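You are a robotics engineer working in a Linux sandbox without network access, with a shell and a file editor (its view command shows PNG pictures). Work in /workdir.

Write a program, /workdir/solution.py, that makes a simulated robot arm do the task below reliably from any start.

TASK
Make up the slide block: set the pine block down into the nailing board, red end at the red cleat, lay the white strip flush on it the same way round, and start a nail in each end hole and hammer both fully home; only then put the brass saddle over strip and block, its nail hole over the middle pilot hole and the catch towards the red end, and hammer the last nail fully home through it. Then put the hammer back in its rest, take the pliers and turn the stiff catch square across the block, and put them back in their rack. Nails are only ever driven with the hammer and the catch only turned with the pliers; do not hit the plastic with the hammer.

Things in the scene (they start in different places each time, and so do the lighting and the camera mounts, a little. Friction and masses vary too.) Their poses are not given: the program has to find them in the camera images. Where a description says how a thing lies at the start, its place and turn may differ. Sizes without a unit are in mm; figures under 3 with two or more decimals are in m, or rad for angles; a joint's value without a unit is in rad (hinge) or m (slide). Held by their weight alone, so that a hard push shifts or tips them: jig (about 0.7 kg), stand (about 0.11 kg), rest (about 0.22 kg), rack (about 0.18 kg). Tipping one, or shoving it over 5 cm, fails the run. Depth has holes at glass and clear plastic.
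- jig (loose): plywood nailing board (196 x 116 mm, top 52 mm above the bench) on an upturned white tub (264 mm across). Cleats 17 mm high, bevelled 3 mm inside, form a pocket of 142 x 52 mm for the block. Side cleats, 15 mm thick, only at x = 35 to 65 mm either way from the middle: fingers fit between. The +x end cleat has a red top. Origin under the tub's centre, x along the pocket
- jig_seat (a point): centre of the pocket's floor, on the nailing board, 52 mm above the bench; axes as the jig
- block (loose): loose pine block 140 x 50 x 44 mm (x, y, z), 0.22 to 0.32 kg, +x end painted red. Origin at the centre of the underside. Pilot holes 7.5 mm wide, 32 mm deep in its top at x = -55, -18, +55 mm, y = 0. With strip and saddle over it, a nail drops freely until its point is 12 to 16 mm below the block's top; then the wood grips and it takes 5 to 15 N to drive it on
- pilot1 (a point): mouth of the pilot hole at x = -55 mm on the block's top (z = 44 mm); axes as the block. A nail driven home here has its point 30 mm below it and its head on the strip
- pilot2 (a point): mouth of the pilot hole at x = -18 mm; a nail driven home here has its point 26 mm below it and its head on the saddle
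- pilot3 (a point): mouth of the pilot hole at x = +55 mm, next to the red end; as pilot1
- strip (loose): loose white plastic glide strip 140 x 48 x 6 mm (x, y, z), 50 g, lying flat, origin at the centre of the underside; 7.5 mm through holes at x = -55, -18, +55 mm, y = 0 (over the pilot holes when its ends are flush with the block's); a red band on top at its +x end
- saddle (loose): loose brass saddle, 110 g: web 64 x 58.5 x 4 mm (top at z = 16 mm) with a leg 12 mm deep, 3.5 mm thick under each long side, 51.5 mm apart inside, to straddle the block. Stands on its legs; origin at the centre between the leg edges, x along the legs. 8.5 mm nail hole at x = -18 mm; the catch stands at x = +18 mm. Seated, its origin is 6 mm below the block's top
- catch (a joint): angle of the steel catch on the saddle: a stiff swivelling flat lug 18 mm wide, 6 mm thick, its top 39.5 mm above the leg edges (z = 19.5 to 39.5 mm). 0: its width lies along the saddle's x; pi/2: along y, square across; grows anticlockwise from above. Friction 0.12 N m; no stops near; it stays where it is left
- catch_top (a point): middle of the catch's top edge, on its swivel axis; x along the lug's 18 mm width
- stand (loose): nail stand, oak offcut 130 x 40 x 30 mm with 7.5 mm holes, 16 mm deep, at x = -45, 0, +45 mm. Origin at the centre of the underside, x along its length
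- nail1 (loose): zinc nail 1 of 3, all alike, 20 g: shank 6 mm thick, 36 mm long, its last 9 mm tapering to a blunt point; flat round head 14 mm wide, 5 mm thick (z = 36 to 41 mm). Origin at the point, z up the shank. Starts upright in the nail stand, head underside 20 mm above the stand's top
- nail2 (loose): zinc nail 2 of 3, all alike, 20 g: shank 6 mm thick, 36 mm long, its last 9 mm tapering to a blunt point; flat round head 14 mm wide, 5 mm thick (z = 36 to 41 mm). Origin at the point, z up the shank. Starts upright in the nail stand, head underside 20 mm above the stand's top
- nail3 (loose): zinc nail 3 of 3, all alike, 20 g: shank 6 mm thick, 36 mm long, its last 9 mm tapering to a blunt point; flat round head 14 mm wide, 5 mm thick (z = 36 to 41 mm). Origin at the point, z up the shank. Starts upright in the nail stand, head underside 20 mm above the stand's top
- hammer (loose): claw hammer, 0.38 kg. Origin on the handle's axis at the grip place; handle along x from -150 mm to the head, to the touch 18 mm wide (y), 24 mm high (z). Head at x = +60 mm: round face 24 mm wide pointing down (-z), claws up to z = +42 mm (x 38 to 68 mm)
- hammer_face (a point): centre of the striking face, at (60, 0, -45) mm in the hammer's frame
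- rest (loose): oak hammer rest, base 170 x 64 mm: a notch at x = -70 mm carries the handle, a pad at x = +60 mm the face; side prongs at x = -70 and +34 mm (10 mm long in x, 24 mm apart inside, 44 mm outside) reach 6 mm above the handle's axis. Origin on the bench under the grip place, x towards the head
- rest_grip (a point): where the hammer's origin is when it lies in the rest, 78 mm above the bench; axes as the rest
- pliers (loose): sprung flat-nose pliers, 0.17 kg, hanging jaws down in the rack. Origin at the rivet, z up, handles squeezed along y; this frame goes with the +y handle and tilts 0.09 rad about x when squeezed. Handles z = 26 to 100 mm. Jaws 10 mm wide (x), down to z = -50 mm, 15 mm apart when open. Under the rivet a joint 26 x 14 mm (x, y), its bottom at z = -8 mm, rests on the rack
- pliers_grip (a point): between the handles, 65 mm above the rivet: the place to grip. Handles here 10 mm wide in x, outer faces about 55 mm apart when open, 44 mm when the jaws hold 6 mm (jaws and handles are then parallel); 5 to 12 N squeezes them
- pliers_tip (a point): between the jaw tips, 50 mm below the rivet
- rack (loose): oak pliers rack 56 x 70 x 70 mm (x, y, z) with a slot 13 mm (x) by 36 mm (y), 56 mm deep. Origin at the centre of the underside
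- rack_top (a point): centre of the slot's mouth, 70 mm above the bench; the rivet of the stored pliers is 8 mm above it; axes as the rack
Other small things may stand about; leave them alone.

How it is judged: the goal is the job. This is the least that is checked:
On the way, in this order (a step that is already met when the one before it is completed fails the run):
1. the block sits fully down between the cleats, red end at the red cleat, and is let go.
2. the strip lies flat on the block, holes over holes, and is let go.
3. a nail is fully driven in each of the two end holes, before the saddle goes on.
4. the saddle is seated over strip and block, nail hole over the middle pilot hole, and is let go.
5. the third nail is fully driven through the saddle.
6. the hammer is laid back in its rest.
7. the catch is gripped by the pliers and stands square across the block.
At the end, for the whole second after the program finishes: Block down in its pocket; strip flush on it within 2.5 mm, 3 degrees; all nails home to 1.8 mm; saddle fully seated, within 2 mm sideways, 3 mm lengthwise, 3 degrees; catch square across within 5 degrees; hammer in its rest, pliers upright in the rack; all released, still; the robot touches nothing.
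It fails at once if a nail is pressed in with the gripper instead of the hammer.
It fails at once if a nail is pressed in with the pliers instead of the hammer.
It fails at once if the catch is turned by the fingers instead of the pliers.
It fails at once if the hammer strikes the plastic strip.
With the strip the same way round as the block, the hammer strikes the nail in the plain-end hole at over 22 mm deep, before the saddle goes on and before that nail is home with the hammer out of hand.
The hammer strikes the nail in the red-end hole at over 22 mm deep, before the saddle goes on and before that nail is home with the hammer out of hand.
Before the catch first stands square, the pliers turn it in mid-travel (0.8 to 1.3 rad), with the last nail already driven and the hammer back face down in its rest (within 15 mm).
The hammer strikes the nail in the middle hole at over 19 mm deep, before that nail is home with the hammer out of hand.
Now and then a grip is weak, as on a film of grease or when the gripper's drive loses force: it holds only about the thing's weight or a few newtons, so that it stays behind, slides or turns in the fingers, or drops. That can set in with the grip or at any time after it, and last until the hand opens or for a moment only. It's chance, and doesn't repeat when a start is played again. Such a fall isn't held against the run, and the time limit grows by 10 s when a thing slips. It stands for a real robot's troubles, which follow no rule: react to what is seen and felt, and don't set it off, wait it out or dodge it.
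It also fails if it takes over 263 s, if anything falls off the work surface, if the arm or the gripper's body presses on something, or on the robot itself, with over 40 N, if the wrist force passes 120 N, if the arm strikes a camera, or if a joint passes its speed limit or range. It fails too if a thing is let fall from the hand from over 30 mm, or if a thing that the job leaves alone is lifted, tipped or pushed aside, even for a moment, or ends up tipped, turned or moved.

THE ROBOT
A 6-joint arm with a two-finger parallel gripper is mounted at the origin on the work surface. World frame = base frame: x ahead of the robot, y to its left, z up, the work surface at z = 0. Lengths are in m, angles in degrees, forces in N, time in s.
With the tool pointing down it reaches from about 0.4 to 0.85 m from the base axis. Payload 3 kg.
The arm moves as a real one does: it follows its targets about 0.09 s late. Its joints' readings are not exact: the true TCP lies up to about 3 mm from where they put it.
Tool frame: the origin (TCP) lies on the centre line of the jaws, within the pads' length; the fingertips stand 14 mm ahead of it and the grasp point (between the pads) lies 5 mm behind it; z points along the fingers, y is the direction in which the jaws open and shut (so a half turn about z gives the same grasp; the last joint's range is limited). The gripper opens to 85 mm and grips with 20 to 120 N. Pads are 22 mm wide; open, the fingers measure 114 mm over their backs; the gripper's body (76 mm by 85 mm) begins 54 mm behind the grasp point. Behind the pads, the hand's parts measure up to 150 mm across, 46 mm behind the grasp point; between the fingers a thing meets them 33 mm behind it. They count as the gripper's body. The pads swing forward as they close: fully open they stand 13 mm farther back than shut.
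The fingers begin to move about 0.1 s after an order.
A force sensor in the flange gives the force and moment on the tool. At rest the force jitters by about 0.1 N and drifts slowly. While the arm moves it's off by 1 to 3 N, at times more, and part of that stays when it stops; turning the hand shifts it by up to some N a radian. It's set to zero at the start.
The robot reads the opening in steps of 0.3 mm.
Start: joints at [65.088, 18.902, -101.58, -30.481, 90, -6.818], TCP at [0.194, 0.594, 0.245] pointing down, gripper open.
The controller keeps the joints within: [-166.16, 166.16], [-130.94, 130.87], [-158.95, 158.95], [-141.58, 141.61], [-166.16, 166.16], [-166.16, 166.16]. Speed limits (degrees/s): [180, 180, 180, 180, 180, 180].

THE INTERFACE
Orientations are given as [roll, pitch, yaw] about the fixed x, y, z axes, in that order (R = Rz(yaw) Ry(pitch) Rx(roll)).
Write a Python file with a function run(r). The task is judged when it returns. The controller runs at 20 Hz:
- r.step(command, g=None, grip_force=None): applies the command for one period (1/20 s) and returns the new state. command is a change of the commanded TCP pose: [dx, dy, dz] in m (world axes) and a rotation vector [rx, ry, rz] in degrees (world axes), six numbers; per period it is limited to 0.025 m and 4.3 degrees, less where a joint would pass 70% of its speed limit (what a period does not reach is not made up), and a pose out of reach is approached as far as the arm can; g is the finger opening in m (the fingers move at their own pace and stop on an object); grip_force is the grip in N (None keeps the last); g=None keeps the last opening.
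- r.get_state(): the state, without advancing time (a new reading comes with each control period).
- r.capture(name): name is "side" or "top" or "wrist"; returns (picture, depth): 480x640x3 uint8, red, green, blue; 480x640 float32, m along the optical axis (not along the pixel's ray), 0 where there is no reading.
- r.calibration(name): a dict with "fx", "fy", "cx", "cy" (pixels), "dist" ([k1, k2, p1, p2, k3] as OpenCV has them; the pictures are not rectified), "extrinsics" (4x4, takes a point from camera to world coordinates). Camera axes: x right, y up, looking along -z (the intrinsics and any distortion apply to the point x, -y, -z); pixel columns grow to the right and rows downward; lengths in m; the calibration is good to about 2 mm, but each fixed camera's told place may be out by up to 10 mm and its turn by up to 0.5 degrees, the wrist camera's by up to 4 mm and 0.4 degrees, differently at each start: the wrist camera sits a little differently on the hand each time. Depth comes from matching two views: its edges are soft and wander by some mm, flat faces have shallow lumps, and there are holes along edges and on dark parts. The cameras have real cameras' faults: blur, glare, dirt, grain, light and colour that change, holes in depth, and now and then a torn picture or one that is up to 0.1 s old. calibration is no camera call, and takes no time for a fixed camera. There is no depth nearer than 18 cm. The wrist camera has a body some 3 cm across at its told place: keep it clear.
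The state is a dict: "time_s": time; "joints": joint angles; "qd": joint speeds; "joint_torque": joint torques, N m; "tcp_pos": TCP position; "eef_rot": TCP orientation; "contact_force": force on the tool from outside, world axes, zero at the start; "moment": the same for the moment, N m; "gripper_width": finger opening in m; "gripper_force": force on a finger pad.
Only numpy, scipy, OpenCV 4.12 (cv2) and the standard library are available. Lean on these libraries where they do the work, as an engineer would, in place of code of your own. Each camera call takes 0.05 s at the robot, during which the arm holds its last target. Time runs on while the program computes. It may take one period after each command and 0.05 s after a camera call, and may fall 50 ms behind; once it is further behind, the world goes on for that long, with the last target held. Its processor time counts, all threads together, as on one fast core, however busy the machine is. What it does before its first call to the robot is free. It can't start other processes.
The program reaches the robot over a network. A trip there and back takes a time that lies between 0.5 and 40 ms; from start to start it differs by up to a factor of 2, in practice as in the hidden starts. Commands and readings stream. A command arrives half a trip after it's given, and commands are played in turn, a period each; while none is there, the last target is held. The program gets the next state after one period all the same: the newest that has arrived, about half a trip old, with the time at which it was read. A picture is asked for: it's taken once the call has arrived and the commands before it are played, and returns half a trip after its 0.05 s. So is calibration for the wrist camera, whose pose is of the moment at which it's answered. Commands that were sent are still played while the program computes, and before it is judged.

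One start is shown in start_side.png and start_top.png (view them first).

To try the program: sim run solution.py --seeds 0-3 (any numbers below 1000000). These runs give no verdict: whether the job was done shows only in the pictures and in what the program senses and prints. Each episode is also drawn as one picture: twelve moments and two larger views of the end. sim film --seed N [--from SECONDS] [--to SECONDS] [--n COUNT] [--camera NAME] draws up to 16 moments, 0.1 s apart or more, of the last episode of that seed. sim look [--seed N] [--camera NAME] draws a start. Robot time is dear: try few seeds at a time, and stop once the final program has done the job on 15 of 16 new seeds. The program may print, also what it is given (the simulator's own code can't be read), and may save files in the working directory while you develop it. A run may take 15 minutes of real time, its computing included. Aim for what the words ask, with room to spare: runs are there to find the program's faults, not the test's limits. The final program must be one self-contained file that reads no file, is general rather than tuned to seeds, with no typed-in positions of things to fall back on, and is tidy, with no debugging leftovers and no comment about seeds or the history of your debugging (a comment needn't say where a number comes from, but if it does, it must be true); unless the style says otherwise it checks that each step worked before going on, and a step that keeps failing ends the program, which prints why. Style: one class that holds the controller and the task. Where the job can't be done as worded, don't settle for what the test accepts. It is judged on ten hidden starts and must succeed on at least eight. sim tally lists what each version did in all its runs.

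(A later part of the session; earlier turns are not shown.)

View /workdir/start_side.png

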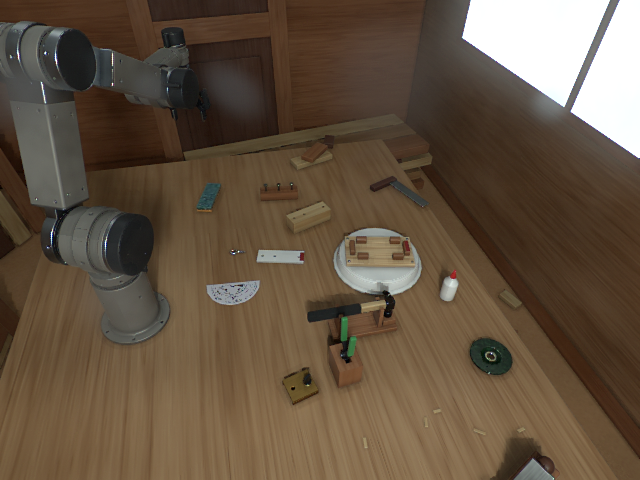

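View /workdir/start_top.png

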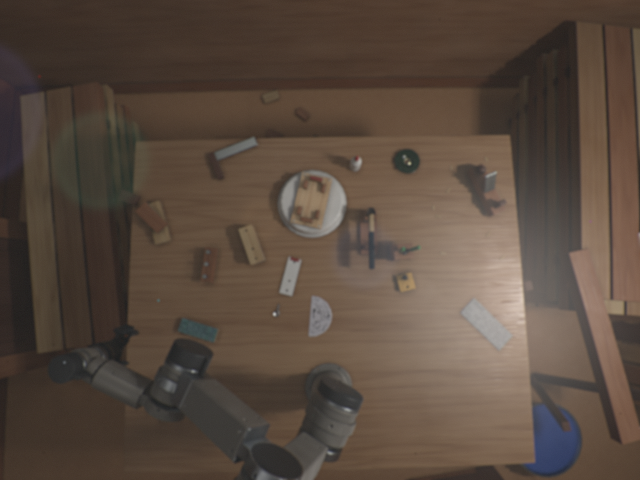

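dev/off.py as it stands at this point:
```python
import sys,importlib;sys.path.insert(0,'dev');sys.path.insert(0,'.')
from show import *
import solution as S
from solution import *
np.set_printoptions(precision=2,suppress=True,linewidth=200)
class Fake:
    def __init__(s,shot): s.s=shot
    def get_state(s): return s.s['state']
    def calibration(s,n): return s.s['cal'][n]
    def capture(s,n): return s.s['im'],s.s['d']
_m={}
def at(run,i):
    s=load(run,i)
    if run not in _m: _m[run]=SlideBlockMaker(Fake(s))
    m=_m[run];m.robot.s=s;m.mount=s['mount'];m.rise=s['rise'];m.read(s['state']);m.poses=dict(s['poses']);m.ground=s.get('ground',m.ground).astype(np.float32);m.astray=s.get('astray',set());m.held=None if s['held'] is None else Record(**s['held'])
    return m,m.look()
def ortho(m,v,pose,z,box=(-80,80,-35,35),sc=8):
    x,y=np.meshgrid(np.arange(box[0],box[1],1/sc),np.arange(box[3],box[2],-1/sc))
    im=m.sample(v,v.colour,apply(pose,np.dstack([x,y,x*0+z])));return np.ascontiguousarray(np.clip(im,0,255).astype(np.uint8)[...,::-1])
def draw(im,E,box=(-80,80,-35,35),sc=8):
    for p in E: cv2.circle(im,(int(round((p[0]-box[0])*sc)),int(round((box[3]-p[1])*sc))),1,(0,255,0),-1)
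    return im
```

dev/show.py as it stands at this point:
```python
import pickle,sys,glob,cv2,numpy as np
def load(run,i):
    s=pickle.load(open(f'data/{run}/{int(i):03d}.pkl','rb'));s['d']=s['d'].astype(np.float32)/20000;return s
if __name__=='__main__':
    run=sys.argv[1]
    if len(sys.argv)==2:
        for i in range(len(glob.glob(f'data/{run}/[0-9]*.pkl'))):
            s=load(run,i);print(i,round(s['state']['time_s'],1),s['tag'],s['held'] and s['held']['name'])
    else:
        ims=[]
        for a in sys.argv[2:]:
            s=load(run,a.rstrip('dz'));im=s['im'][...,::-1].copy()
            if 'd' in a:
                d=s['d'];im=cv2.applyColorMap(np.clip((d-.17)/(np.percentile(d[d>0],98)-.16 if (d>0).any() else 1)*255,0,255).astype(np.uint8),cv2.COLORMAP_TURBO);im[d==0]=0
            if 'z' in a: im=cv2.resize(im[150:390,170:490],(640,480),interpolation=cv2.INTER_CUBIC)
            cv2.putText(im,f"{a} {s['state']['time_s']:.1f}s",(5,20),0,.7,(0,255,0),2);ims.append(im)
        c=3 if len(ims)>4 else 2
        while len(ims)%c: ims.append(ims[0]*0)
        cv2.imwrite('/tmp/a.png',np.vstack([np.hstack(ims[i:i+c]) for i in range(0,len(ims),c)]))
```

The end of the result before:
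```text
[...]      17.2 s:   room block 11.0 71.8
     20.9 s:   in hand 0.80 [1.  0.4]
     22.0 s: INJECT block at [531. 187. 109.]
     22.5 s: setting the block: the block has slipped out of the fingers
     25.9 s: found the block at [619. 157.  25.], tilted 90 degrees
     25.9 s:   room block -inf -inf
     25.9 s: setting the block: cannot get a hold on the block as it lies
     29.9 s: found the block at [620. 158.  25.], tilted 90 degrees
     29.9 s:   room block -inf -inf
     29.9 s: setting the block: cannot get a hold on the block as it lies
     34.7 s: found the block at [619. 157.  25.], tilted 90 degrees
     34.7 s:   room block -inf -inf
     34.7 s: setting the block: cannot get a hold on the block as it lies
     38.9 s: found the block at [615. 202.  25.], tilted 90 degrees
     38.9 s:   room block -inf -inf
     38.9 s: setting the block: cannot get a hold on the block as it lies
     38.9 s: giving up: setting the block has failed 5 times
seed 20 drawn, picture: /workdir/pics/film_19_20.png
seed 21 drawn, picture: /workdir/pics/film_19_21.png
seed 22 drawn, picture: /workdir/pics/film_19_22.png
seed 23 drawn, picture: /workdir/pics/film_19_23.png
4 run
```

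```bash
cd /workdir && for s in s20 s22 s23 s21; do python3 dev/show.py $s | grep "search" | sed 's/<genexpr>.attempt.//' | tr '\n' ';'; echo; done; cat > dev/multi.py <<'E'
import sys;sys.path.insert(0,'dev')
from show import *
ims=[]
for a in sys.argv[1:]:
    r,i=a.split(':');s=load(r,i);im=s['im'][...,::-1].copy();cv2.putText(im,f"{a} {s['state']['time_s']:.1f}s",(5,20),0,.7,(0,255,0),2);ims.append(im)
c=3 if len(ims)>4 else 2
while len(ims)%c: ims.append(ims[0]*0)
cv2.imwrite('/tmp/a.png',np.vstack([np.hstack(ims[i:i+c]) for i in range(0,len(ims),c)]))
E
```

```text
60 124.8 turn_catch/rack_pliers/search/look None;61 126.9 turn_catch/rack_pliers/search/look_at/look None;63 130.9 turn_catch/rack_pliers/search/look None;64 132.7 turn_catch/rack_pliers/search/look_at/look None;66 137.0 turn_catch/rack_pliers/search/look None;67 139.2 turn_catch/rack_pliers/search/look_at/look None;69 143.5 turn_catch/rack_pliers/search/look None;70 145.3 turn_catch/rack_pliers/search/look_at/look None;
26 65.7 hammer_nails/take_hammer/rest_hammer/search/look None;27 67.2 hammer_nails/take_hammer/rest_hammer/search/look_at/look None;29 70.6 hammer_nails/take_hammer/rest_hammer/search/look None;30 71.9 hammer_nails/take_hammer/rest_hammer/search/look_at/look None;32 75.3 hammer_nails/take_hammer/rest_hammer/search/look None;33 76.6 hammer_nails/take_hammer/rest_hammer/search/look_at/look None;35 80.0 hammer_nails/take_hammer/rest_hammer/search/look None;36 81.7 hammer_nails/take_hammer/rest_hammer/search/look_at/look None;
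10 24.1 place_block/pick/search/look None;11 25.9 place_block/pick/search/look_at/look None;12 28.3 place_block/pick/search/look None;13 29.9 place_block/pick/search/look_at/look None;14 32.4 place_block/pick/search/look None;15 34.1 place_block/pick/search/look_at/look None;16 34.7 place_block/pick/search/look_at/look None;17 37.3 place_block/pick/search/look None;18 38.9 place_block/pick/search/look_at/look None;
14 33.4 place_strip/pick/search/look None;15 35.2 place_strip/pick/search/look_at/look None;69 152.2 turn_catch/rack_pliers/search/look None;70 153.4 turn_catch/rack_pliers/search/look None;71 155.2 turn_catch/rack_pliers/search/look None;72 156.8 turn_catch/rack_pliers/search/look_at/look None;
```

```bash
cd /workdir && python3 dev/multi.py s20:61 s22:26 s22:27 s23:11 s23:18 s21:72
```

View /tmp/a.png

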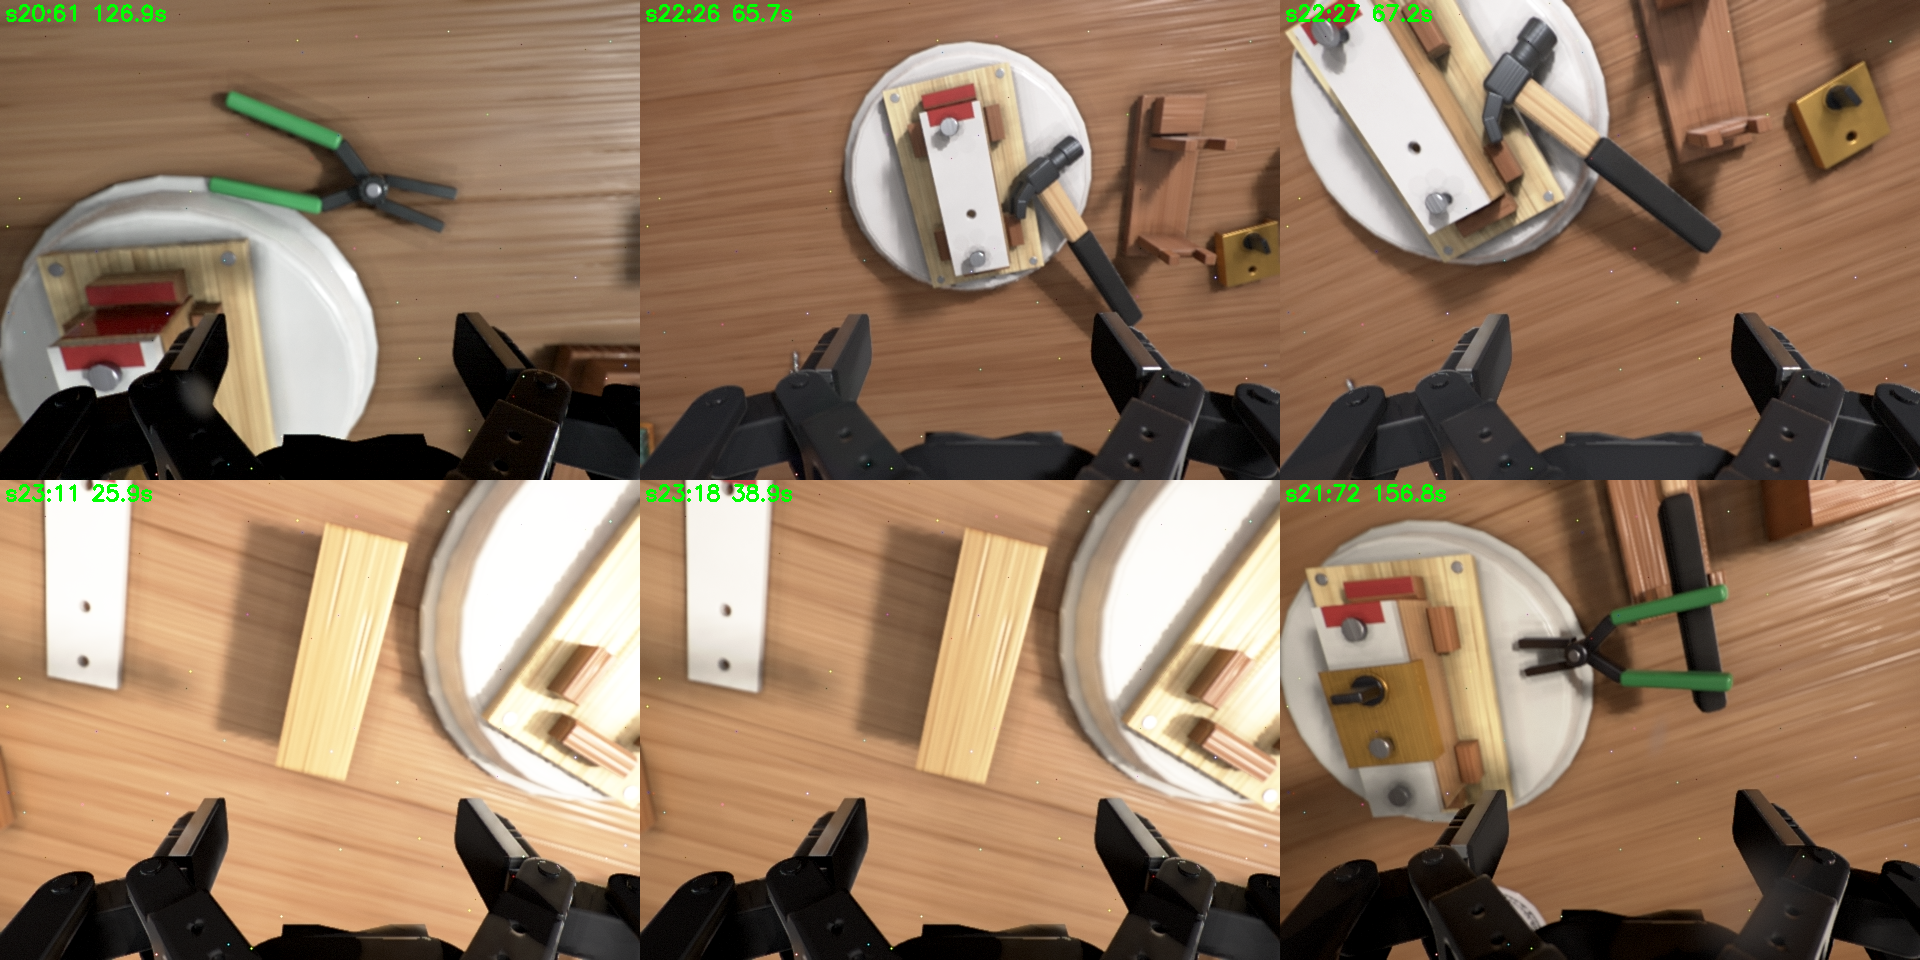

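```bash
cd /workdir && cat > dev/rg.py <<'E'
import sys,time;sys.path.insert(0,'dev')
from off import *
ims=[]
for a in sys.argv[1:]:
    r,i,name=a.split(':');name=name.replace('_',' ');m,v=at(r,i);m.ground=load(r,i)['ground'].astype(np.float32)
    t0=time.time();p=m.recognise(v,name);dt=time.time()-t0
    sky=m.skyline(name);new = v.height > m.widened(sky, 3)[m.cells(v.points)] + 2.8
    im=np.clip(v.colour[...,::-1],0,255).astype(np.uint8).copy();im[new]=im[new]//2+np.array([127,0,0],np.uint8);im[v.depth==0]//=3
    if p is not None:
        for q in m.pixels(v,apply(p,THINGS[name].shape.skin[:900])): cv2.circle(im,tuple(np.round(q).astype(int).tolist()),1,(0,255,0),-1)
    print(a,'%.2f s'%dt,None if p is None else (p[:3,3],p[2,:3]))
    cv2.putText(im,a,(5,20),0,.7,(0,255,0),2);ims.append(im)
c=3 if len(ims)>4 else 2
while len(ims)%c: ims.append(ims[0]*0)
cv2.imwrite('/tmp/a.png',np.vstack([np.hstack(ims[i:i+c]) for i in range(0,len(ims),c)]))
E
python3 dev/rg.py s20:61:pliers s22:26:hammer s22:27:hammer s23:11:block s11:50:hammer s21:72:pliers
```

View /tmp/a.png

```text
s20:61:pliers 0.41 s (array([658.68, -65.21,  12.44]), array([-1.  , -0.  , -0.07]))
s22:26:hammer 0.37 s (array([ 446.08, -154.19,   51.82]), array([ 0.14, -0.96,  0.22]))
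s22:27:hammer 0.36 s (array([ 446.11, -154.66,   50.28]), array([ 0.14, -0.21, -0.97]))
s23:11:block 0.20 s (array([614.84, 201.48,  24.72]), array([ 0., -1., -0.]))
s11:50:hammer 0.02 s None
s21:72:pliers 0.42 s (array([ 525.06, -159.04,   65.28]), array([ 0.91, -0.04,  0.42]))
```

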